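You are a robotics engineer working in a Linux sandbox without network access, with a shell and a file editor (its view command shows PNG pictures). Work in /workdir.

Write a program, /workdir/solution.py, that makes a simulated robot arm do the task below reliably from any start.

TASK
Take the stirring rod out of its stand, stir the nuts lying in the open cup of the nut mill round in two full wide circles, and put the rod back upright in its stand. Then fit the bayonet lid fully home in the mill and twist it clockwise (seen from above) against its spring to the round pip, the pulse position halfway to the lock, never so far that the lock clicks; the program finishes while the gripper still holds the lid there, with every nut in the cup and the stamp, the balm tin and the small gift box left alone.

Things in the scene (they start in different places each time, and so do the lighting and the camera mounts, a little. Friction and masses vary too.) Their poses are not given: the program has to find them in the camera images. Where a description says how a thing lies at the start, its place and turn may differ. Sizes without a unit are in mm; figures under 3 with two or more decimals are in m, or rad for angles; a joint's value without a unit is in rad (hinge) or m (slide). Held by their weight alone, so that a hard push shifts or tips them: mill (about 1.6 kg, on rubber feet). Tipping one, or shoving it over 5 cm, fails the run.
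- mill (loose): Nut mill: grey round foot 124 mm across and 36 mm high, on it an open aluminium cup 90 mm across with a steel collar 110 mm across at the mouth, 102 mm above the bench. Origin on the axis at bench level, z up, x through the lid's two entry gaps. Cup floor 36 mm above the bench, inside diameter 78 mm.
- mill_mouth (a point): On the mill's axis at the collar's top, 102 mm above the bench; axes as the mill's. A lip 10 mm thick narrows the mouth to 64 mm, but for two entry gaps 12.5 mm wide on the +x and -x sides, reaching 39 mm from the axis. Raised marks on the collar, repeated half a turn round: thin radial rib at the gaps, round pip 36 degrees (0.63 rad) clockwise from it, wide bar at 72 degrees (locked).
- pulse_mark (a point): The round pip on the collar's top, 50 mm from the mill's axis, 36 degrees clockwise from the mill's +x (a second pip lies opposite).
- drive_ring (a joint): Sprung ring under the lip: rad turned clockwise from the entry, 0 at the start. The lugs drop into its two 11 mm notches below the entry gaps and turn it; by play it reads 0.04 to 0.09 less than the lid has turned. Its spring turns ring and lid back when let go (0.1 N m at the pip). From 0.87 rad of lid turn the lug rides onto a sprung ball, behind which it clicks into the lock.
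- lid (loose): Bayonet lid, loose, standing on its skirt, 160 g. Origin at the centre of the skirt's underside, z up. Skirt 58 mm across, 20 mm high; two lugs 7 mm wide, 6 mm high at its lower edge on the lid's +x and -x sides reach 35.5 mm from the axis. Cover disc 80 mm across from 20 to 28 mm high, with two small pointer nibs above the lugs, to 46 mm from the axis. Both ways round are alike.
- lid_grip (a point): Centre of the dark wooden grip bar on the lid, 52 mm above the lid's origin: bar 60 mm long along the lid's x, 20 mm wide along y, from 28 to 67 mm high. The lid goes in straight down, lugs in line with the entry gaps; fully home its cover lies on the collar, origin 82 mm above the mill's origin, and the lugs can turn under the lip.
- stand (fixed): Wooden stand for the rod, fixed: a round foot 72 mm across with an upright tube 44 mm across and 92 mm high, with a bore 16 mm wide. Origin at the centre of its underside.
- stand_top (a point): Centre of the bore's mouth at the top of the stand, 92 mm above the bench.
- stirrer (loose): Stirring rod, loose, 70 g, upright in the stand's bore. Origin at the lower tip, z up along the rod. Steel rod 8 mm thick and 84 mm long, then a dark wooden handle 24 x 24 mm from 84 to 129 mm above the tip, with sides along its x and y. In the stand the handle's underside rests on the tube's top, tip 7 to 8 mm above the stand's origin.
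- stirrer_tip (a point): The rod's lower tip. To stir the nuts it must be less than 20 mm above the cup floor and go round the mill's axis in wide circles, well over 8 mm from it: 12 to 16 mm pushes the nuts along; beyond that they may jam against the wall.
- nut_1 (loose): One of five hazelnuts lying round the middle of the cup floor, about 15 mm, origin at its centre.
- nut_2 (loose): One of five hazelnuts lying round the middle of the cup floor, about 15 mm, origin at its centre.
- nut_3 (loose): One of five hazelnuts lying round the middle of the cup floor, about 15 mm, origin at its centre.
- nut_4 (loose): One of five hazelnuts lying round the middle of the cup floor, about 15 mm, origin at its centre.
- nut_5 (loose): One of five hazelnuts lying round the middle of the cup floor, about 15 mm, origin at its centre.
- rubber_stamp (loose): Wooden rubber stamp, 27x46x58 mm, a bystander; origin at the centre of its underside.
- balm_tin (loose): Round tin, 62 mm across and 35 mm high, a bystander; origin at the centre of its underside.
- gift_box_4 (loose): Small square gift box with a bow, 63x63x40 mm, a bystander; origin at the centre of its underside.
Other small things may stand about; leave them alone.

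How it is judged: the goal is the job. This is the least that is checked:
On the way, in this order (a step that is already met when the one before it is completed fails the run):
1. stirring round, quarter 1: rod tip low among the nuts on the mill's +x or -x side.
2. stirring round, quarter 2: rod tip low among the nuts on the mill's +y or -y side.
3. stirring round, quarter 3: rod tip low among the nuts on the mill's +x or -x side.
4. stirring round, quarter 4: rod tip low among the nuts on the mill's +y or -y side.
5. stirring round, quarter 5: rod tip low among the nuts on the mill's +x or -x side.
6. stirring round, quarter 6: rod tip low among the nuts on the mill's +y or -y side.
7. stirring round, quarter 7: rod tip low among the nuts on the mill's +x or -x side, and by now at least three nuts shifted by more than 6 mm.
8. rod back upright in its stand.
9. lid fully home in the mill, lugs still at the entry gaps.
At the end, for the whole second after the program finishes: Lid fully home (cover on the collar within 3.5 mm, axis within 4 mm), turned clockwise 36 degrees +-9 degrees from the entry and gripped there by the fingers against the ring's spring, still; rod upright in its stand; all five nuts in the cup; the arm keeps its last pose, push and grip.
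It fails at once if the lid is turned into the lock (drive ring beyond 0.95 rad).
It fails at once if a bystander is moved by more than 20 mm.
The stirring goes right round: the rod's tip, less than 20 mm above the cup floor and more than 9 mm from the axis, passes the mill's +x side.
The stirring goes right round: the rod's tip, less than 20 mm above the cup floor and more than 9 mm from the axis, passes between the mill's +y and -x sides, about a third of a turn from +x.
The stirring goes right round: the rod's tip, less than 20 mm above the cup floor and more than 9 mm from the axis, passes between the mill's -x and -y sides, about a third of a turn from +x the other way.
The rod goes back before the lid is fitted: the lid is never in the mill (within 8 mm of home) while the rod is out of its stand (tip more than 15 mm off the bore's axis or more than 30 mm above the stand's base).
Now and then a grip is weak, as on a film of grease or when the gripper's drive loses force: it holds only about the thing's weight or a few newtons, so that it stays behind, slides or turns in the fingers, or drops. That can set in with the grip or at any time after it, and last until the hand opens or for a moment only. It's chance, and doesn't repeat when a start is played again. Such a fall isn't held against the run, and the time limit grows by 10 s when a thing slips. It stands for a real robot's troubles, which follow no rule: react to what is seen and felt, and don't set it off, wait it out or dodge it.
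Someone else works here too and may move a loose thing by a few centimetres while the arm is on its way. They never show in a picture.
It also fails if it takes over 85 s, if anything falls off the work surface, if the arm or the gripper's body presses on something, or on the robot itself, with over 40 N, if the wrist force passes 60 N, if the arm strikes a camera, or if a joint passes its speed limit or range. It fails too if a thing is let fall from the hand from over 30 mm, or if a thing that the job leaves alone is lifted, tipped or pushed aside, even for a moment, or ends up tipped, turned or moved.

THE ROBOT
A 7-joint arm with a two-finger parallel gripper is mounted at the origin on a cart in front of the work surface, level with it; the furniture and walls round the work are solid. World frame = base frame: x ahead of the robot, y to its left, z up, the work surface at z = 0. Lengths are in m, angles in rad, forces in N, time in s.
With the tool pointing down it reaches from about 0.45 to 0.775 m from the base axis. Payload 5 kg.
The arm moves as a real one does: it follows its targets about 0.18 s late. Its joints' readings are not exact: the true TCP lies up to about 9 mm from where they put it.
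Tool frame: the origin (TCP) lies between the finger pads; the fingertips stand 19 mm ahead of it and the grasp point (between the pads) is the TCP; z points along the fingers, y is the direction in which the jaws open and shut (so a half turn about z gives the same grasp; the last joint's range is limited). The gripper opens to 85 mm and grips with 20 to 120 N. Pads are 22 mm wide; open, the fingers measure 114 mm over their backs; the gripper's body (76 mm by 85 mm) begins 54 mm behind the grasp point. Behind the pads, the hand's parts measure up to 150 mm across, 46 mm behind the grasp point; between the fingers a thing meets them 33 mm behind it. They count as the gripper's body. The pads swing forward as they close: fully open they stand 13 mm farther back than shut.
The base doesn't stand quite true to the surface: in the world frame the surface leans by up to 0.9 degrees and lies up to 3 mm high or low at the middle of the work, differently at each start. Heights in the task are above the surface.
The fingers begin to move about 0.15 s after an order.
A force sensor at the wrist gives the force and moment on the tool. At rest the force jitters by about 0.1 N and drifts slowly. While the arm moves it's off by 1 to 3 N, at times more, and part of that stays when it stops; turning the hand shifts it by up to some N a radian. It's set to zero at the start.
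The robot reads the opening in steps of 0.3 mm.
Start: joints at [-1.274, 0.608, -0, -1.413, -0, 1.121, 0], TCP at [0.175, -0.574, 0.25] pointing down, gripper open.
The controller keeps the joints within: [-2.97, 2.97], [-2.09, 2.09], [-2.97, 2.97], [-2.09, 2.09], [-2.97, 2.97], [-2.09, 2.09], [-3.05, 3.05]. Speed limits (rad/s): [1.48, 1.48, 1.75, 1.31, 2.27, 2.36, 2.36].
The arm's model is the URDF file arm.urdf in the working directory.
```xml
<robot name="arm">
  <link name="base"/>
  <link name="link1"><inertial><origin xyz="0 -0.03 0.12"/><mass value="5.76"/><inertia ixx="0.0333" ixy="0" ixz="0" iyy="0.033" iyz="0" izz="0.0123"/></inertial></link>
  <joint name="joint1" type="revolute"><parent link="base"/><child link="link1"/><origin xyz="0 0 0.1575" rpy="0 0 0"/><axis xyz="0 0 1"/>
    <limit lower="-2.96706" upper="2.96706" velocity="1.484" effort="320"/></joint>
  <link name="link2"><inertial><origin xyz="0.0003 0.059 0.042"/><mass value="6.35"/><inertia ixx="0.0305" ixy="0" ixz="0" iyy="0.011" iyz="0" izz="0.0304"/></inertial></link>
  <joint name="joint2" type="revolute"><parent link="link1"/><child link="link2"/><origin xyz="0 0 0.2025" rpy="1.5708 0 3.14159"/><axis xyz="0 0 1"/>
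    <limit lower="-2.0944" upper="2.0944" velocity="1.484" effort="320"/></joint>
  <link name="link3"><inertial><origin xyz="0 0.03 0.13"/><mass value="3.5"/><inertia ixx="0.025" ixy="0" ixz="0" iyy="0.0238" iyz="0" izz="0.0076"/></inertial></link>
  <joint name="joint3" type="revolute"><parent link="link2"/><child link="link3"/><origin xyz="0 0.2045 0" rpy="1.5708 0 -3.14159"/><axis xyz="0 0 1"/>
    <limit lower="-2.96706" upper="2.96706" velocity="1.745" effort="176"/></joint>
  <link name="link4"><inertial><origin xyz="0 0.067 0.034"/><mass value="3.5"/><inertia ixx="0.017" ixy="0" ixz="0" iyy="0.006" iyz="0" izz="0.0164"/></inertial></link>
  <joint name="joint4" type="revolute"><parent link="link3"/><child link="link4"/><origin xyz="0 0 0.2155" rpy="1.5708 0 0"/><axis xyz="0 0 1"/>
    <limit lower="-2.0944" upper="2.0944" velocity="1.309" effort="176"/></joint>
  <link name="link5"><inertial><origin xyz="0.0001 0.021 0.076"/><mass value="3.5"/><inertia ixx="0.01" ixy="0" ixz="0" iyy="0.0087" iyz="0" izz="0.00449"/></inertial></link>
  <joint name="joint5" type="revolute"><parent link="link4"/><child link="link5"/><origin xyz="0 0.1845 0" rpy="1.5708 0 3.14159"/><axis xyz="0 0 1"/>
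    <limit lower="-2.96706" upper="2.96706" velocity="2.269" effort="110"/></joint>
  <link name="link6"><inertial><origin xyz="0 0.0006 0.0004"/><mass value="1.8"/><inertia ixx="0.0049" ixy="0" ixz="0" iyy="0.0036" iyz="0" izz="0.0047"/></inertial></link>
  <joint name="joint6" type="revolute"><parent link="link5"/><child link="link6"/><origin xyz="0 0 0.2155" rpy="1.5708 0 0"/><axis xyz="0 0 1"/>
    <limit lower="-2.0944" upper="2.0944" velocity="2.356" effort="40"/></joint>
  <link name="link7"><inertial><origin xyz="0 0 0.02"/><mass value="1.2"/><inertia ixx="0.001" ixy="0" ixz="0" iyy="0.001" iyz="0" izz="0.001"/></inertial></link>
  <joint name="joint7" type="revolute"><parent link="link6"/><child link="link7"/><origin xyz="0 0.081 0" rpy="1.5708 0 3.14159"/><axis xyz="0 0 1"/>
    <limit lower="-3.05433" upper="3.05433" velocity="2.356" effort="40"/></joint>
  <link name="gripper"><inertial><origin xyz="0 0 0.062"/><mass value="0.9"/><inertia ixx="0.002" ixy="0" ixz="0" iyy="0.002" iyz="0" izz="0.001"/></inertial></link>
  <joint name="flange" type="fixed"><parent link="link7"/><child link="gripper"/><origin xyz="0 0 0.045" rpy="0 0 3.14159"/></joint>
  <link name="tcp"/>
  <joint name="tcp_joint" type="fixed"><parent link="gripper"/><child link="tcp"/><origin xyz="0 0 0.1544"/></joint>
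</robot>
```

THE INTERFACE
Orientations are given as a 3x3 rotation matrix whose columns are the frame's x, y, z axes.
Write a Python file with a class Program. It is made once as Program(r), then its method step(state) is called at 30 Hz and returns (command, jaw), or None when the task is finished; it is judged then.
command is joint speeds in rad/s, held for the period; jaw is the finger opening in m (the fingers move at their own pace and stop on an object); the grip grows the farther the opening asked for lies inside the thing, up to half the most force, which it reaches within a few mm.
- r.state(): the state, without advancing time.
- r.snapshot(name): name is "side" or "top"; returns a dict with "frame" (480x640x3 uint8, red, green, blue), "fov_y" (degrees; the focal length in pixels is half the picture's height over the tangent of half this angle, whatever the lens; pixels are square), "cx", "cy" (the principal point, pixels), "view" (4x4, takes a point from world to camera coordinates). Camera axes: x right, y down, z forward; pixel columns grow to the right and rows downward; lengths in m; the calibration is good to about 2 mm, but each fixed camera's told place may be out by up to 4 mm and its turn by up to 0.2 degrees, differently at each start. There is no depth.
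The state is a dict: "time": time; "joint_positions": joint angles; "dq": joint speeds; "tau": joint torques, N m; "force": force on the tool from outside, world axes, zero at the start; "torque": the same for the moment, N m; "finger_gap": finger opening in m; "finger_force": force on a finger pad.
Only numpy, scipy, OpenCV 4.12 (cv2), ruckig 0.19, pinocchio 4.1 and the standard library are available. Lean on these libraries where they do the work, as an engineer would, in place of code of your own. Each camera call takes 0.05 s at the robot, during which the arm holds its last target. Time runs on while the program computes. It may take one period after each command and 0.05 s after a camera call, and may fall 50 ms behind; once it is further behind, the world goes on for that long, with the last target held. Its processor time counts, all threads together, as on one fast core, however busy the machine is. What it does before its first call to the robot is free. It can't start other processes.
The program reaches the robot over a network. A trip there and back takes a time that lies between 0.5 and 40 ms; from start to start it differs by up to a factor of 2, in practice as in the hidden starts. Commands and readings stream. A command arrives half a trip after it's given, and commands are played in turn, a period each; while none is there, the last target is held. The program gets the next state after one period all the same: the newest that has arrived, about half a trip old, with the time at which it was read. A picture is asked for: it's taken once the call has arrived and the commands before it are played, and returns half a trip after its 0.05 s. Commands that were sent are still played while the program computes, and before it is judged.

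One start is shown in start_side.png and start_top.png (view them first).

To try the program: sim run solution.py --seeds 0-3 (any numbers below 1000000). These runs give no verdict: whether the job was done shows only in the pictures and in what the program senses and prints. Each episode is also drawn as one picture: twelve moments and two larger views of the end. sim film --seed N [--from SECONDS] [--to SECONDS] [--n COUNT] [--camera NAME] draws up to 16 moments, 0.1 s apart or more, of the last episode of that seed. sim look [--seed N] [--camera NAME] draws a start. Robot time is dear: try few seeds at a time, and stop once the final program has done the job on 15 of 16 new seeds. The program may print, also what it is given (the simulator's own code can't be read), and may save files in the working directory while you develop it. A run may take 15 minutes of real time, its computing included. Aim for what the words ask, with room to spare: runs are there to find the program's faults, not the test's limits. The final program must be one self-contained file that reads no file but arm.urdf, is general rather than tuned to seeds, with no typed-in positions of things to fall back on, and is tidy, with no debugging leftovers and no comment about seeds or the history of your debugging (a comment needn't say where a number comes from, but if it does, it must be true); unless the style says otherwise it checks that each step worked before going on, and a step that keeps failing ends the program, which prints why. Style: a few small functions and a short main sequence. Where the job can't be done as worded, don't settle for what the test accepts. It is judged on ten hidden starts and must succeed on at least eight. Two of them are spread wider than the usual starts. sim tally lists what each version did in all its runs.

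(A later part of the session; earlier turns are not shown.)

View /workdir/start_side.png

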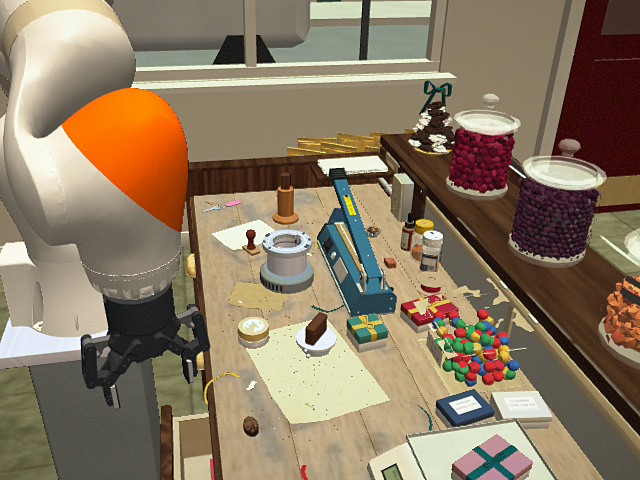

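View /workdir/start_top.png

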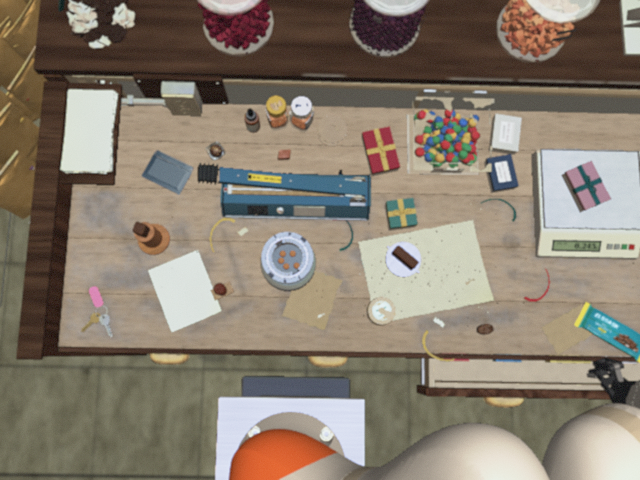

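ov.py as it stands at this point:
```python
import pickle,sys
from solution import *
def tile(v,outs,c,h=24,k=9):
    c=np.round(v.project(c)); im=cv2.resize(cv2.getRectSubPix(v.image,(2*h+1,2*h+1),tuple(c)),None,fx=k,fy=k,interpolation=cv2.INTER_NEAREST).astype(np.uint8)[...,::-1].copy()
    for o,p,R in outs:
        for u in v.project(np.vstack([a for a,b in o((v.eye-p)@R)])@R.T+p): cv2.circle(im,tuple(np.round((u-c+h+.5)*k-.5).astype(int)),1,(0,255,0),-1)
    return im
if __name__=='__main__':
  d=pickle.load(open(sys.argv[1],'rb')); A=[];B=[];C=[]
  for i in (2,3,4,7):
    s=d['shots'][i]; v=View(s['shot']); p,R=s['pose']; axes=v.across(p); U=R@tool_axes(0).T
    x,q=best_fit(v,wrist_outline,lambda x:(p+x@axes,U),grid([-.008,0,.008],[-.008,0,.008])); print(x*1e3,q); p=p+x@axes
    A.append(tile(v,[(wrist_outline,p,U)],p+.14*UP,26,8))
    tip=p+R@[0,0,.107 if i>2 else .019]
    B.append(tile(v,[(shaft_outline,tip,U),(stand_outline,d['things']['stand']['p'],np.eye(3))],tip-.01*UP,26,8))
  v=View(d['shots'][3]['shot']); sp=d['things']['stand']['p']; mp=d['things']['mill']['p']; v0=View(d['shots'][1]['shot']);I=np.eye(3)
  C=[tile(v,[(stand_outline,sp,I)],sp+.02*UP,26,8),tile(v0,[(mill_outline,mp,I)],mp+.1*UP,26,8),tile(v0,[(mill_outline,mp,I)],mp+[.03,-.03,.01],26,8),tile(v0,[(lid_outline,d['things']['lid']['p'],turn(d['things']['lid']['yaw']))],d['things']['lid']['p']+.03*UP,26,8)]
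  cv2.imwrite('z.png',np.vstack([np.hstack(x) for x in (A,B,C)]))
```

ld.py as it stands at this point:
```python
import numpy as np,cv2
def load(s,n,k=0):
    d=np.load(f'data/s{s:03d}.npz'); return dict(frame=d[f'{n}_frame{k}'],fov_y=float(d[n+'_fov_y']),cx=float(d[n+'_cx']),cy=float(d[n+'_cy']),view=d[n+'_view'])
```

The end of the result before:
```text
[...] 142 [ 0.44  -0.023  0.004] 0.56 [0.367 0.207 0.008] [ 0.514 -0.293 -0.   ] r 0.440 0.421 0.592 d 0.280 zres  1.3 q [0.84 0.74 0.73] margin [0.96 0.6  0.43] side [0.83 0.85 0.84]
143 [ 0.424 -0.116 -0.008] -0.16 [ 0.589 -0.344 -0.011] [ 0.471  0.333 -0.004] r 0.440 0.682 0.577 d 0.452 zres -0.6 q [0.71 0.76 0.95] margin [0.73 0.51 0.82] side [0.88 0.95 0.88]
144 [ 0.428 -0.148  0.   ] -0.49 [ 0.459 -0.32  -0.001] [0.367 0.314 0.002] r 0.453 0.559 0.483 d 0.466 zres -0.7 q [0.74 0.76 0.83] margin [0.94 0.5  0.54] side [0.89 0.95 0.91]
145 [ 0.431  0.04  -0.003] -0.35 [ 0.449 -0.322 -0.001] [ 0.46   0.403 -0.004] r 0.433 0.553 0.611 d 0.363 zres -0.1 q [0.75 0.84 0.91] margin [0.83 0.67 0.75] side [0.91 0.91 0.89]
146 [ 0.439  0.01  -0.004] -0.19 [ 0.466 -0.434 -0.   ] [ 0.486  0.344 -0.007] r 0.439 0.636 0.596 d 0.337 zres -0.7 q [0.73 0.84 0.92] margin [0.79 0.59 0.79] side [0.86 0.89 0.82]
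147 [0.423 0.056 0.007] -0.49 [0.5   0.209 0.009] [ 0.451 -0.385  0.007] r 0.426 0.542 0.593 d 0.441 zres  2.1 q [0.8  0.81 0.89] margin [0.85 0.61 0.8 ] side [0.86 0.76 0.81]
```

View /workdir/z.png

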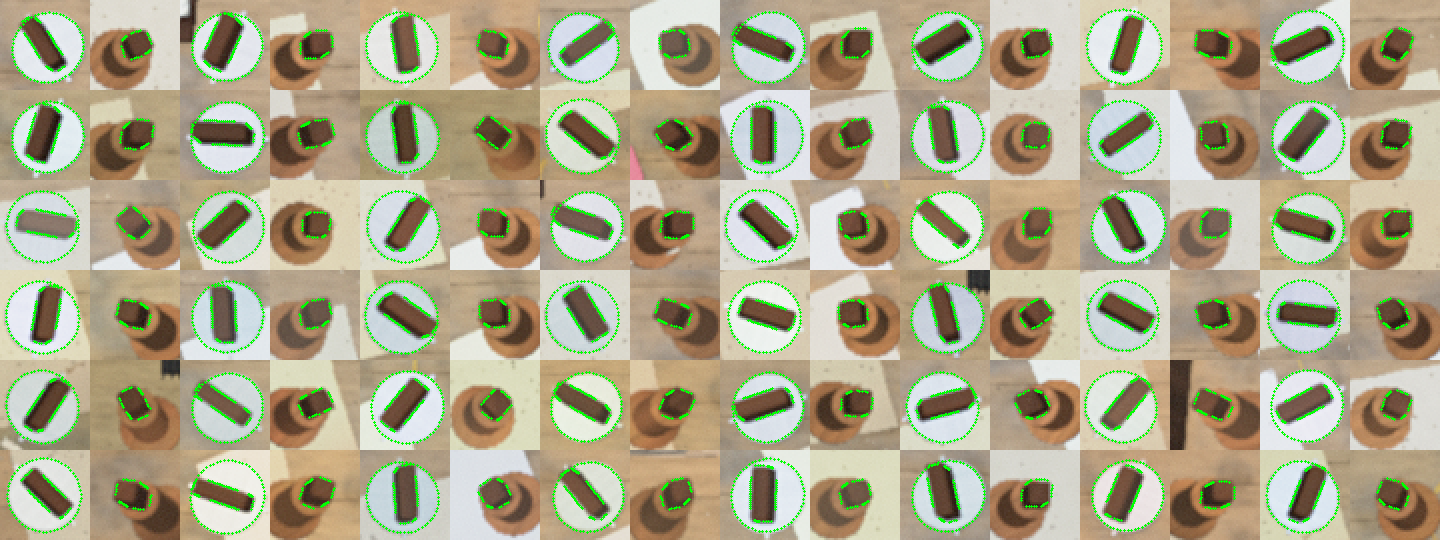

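```bash
cd /workdir; cat > t12.py <<'E'
from ov import *; from ld import *
T=[]
for s in (132,129,147,110):
    top,side=View(load(s,'top'),0.),View(load(s,'side'),0.); top.eye=top.eye+top_camera_shift(top,side)
    m=find_mill(top,side); st=find_stand(top,side,m.p[2]); l=find_lid(top,side,m); p=st.p if st.p[1]>0 else l.p
    o=lambda e:[arc(.04,.19,e,np.pi),arc(.07,.19,e,np.pi)]
    T.append(np.vstack([tile(v,[(o,p,np.eye(3))],p+.15*UP,55,4) for v in (top,side)]))
cv2.imwrite('z.png',np.hstack(T))
E
python t12.py; cat solution.py hook.py > dev.py; for s in 132 129 114 101; do sim run dev.py --seeds $s; done
```

View /workdir/z.png

```text
seed 132: stopped at 6.65 s: the force at the wrist passed 60 N (6.65 s, 0.4 s of it while the program computed)
  peaks (forces smoothed over 0.04 s; joint_speed as a share of its limit): {'wrist_N': 60.47, 'joint_speed': 0.74}
  printed:
       [0.0] lid [0.3 1.9] q0.83
       [3.5] W [-9.   1.5] q0.96
       [6.0] hit 13.5 | MISS 1.5
seed 132 drawn, picture: /workdir/pics/film_90_132.png
1 run
seed 129: stopped at 30.61 s: the force at the wrist passed 60 N (30.61 s, 0.23 s of it while the program computed)
  peaks (forces smoothed over 0.04 s; joint_speed as a share of its limit): {'wrist_N': 77.89, 'joint_speed': 0.72}
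  printed:
       [0.0] lid [-0.4  4.4] q0.83
       [2.6] W [-5.7 -0.4] q0.85
       [4.7] hit 9.2 | MISS -2.8
       [9.8] W [-0.6  0.1] q0.79 | shaft [-0.4 -8.4] q0.94 | over -0.5
       [12.1] hit 8.9
       [13.6] hit 3.2 | MISS -0.3
       [21.8] shaft [0.4 0.8] q0.87 | over -0.5
       [23.4] W [0.5 0.3] q0.71 | shaft [1.6 5.5] q0.71 | over 1.0
       [25.3] free
       [27.6] hit 6.9
seed 129 drawn, picture: /workdir/pics/film_91_129.png
1 run
seed 114: ran (45.84 s, 0.22 s of it while the program computed)
  peaks (forces smoothed over 0.04 s; joint_speed as a share of its limit): {'wrist_N': 38.67, 'joint_speed': 0.74}
  printed:
       [0.0] lid [-0.6  3. ] q0.87
       [3.3] W [-4.1  2.7] q0.84
       [6.2] hit 16.1 | MISS 4.1
       [11.5] W [ 0.3 -1.1] q0.90 | shaft [  0.6 -13.4] q0.85 | over 0.0
       [13.6] hit 6.6
       [15.2] hit 3.9 | MISS 2.3
       [23.8] shaft [ 1.6 -3.5] q0.93 | over 1.0
       [25.1] W [ 0.  -1.7] q0.88 | shaft [  0.7 -15.2] q0.92 | over 1.5
       [27.1] free
       [29.5] hit 8.0
       [32.8] W [0.6 3.1] q0.88
       [35.1] free
       [39.0] W [-0.6  0.4] q0.90 | raised_lid [  1.4  54.6 -15.7] q0.81
       [42.6] hit 23.6
       [42.7] lid [ 0.8 54.   6.5] q0.77
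     44.4 s  done: holding the lid at the pulse mark
    file runs/r-377.pk
       end F [1.4231 2.129  1.6473] Mz 0.13996683311282396 rel [-1.4641  0.6475 82.7569] mill [0.4324 0.0133 0.0041] -0.016703616467953708 stand [0.3937 0.148  0.0034] lid [ 0.4212 -0.174   0.0071]
seed 114 drawn, picture: /workdir/pics/film_92_114.png
1 run
seed 101: stopped at 48.93 s: the force at the wrist passed 60 N (48.93 s, 0.52 s of it while the program computed)
  peaks (forces smoothed over 0.04 s; joint_speed as a share of its limit): {'wrist_N': 62.07, 'joint_speed': 0.74}
  printed:
       [0.0] lid [-1.2 -0.1] q0.89
       [2.7] W [-3.6 -0.8] q0.85
       [4.5] hit 6.9 | MISS -5.1
       [7.2] FORCE 33 gap 23.8
     11.0 s  stir_nuts: the rod is loose in the fingers
       [11.0] W [-3.5 -0.3] q0.86 | shaft [  0.1 -16.9] q0.97 | over 1.0
       [13.9] W [0.2 1. ] q0.80 | shaft [ -0.7 -15.9] q0.91 | over 1.5
       [15.8] free
       [18.1] hit 7.3
       [25.1] W [-3.5 -0.3] q0.86 | shaft [ -1.8 -14.8] q0.98 | over 1.0
       [27.8] hit 12.2
       [29.4] hit 3.6 | MISS -3.4
       [37.6] shaft [ -1.9 -21.3] q0.95 | over 1.0
       [40.3] W [0. 1.] q0.80 | shaft [ -1.9 -18.7] q0.90 | over 2.0
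       [42.3] free
       [44.5] hit 6.5
       [48.4] W [-3.2 -2.1] q0.90
seed 101 drawn, picture: /workdir/pics/film_93_101.png
1 run
```

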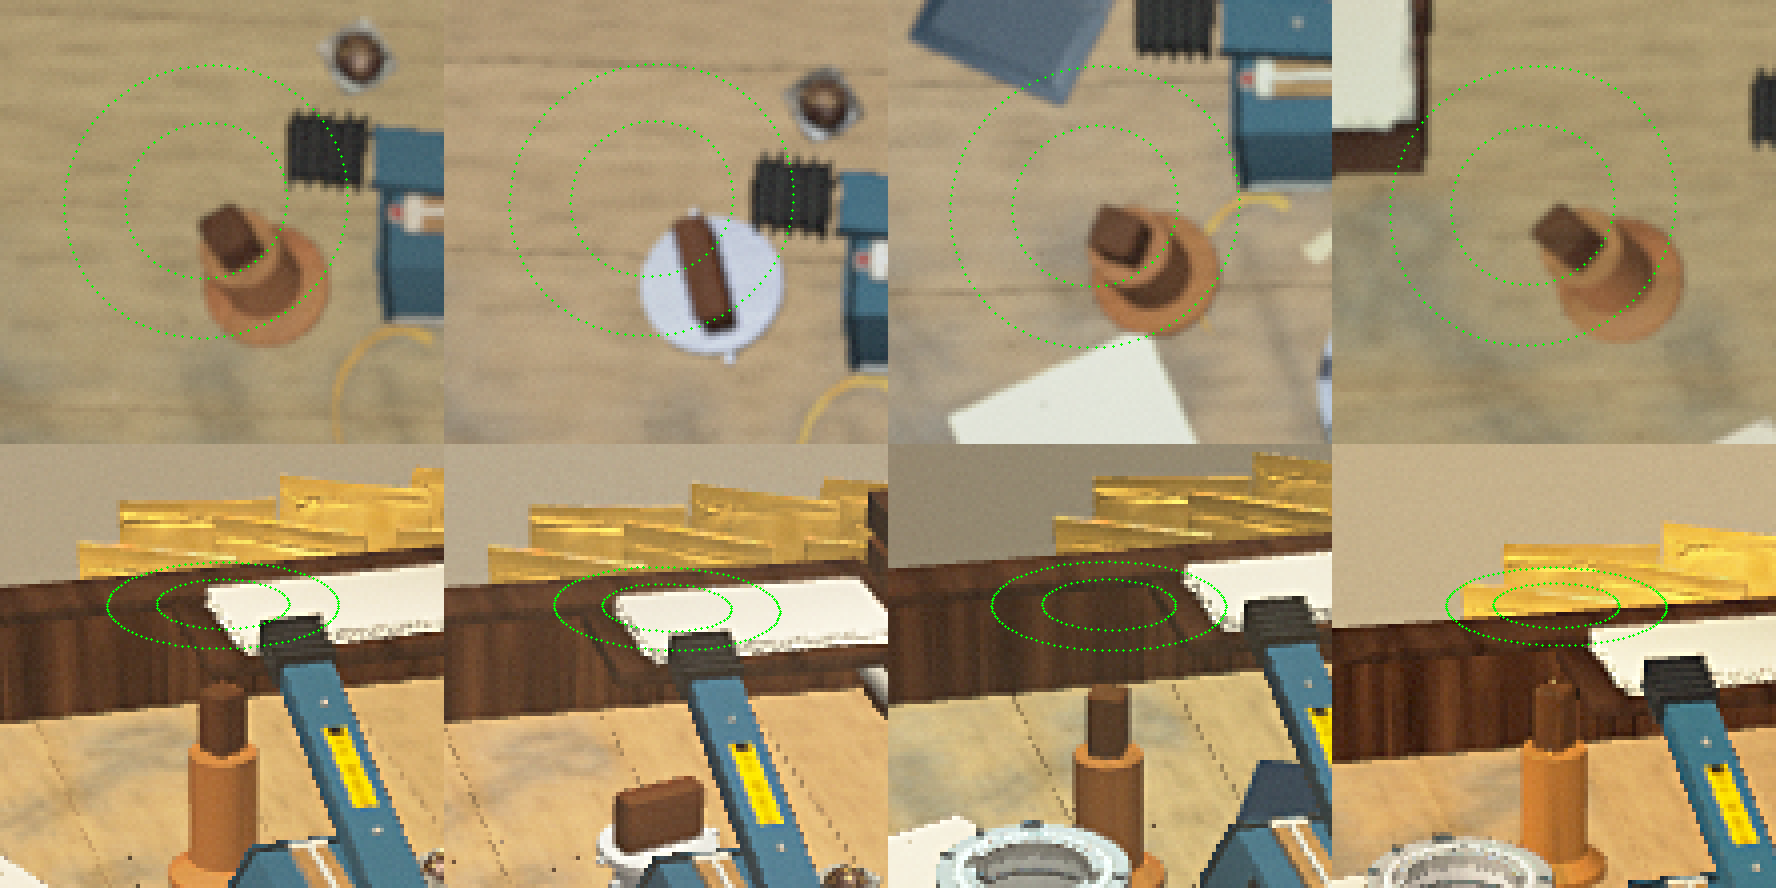

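```bash
cd /workdir; cat > t13.py <<'E'
from ov import *; from ld import *
s=101; top,side=View(load(s,'top'),0.),View(load(s,'side'),0.); top.eye=top.eye+top_camera_shift(top,side)
m=find_mill(top,side); l=find_lid(top,side,m); print(l.p,l.yaw)
o=lambda e:[arc(.04,.1,e,np.pi),arc(.07,.1,e,np.pi)]
cv2.imwrite('z.png',np.hstack([tile(v,[(o,l.p,np.eye(3))],l.p+.08*UP,90,5) for v in (top,side)]))
E
python t13.py
```

View /workdir/z.png

View /workdir/pics/film_93_101.png

```text
[ 0.60732076  0.37271198 -0.00644346] 2.8190785860606393
```

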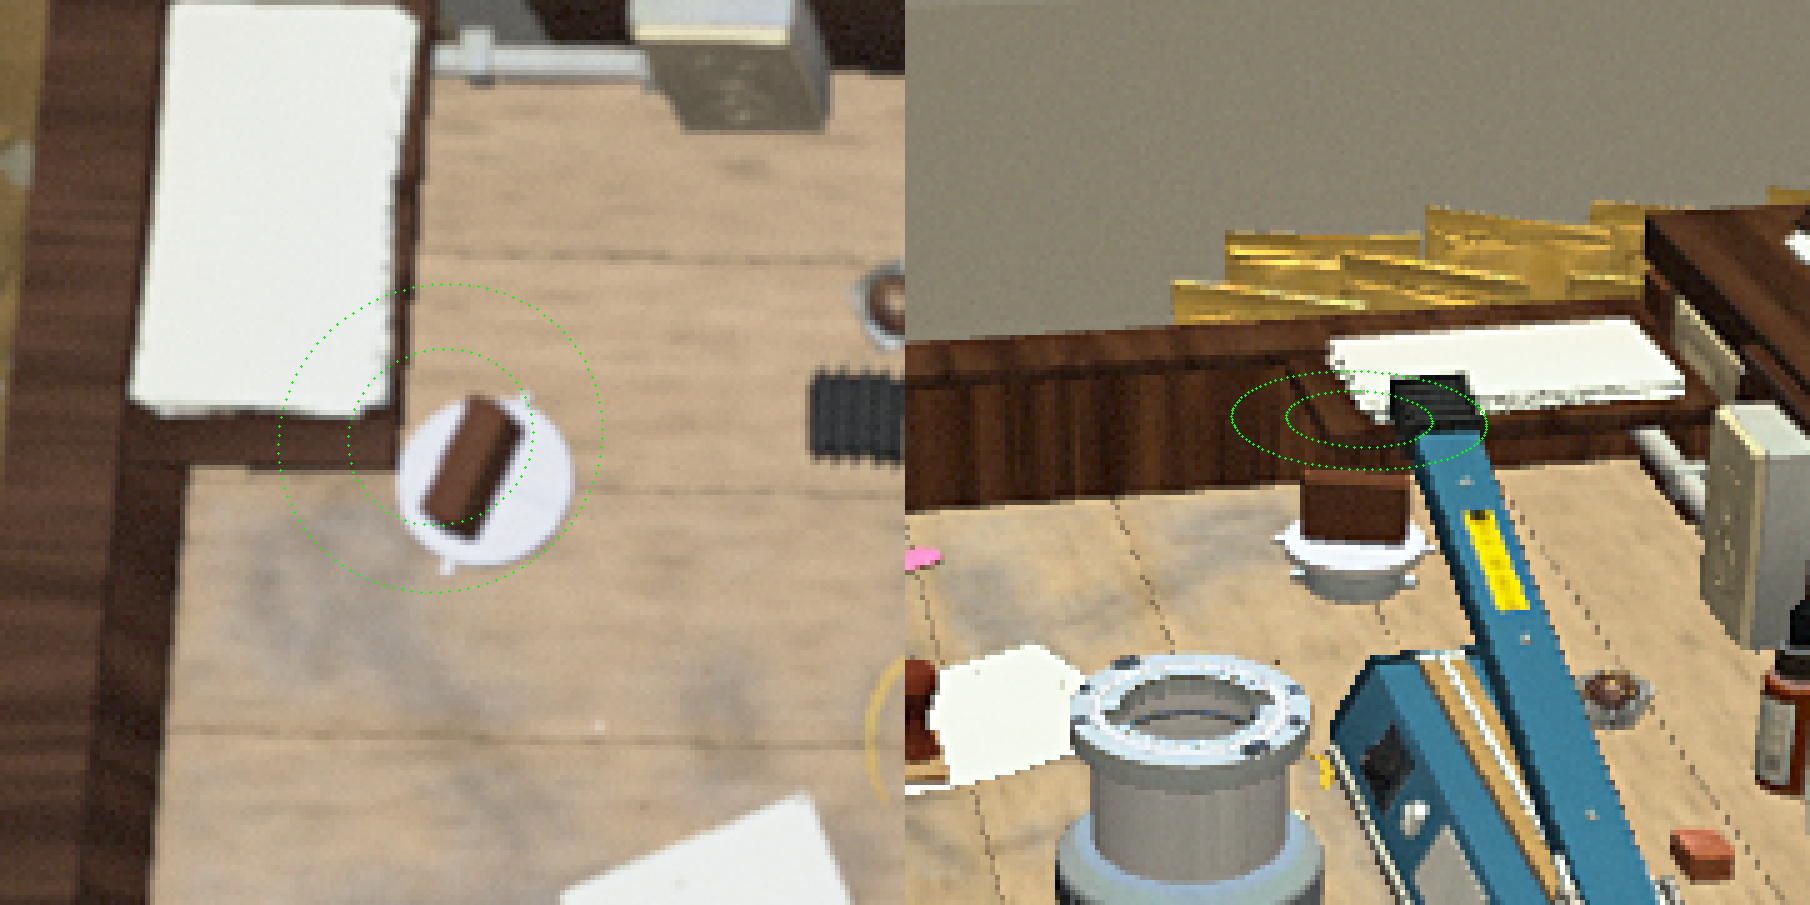

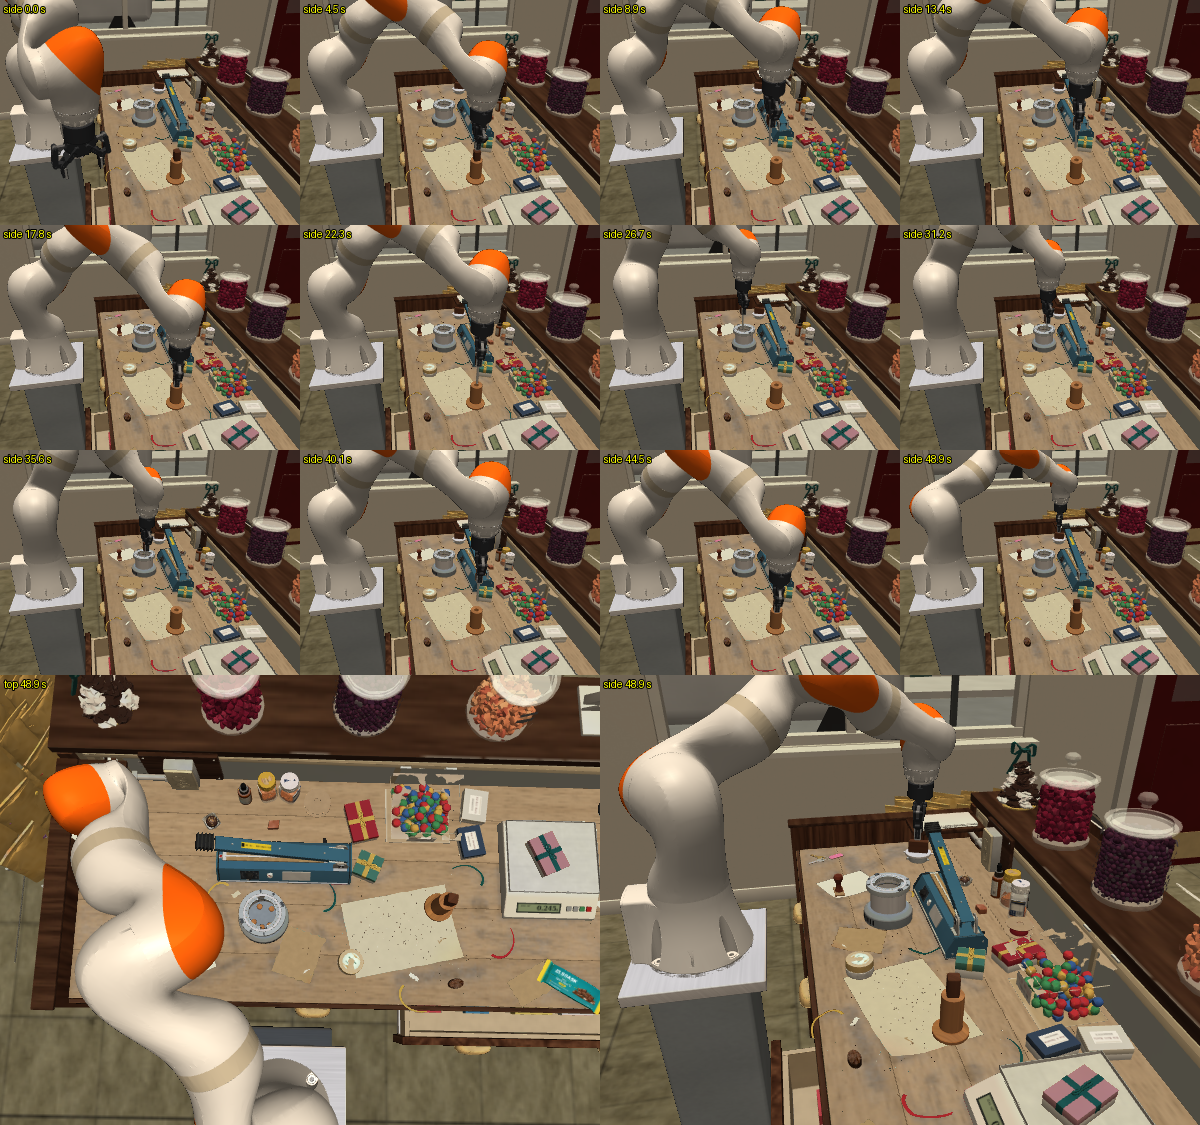

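```bash
cd /workdir; cat > cl.py <<'E'
from ov import *; from ld import *
def shades(view, at):
    """Per pixel: 1 black, 2 blue, 3 dark brown, 0 anything as light as the bench."""
    image = view.image
    bench = np.median(view.sample(view.project(at)[None])[0], axis=0)
    red, green, blue = cv2.split((image / bench).astype(np.float32))
    is_blue = blue > 1.9 * red
    dark = red < 0.55
    return np.where(is_blue & (blue>0.55), 2, np.where(dark, np.where(blue > 1.15 * red, 1, 3), 0)).astype(np.uint8)
if __name__=='__main__':
  T=[]
  for s in (101,129,116,10,1,110):
    top,side=View(load(s,'top'),0.),View(load(s,'side'),0.)
    at=grid(np.linspace(.35,.55,10),np.linspace(-.4,.4,30),[0])
    pal=np.array([[200,200,200],[0,0,0],[255,100,0],[0,60,140]],np.uint8)
    T.append(np.vstack([pal[shades(top,at)][60:360,40:520],pal[shades(side,at)][130:400,100:580]]))
  cv2.imwrite('z.png',np.vstack([np.hstack(T[:3]),np.hstack(T[3:])]))
  top,side=View(load(101,'top'),0.),View(load(101,'side'),0.); top.eye=top.eye+top_camera_shift(top,side)
  lp=np.array([0.60732,0.37271,-0.00644]); ct,cs=(np.round(v.project(lp+.08*UP)) for v in (top,side))
  def tri(a,b):
    a=ct+np.array(a)/5-90.5; b=cs+(np.array(b)-[905,0])/5-90.5
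    r1,r2=(np.linalg.solve(v.matrix,[*u,1]) for v,u in((top,a),(side,b))); t=np.linalg.lstsq(np.c_[r1,-r2],side.eye-top.eye,rcond=None)[0]; return (top.eye+t[0]*r1-lp).round(3),(side.eye+t[1]*r2-lp).round(3)
  print('shelf corner',tri((400,467),(1325,432)),'paper',tri((388,412),(1372,412)),'lever',tri((812,460),(1392,378)))
E
python cl.py
```

View /workdir/z.png

```text
shelf corner (array([-0.01 ,  0.021,  0.085]), array([-0.014,  0.022,  0.084])) paper (array([0.013, 0.026, 0.092]), array([0.014, 0.026, 0.093])) lever (array([-0.034, -0.178,  0.195]), array([-0.03 , -0.178,  0.196]))
```

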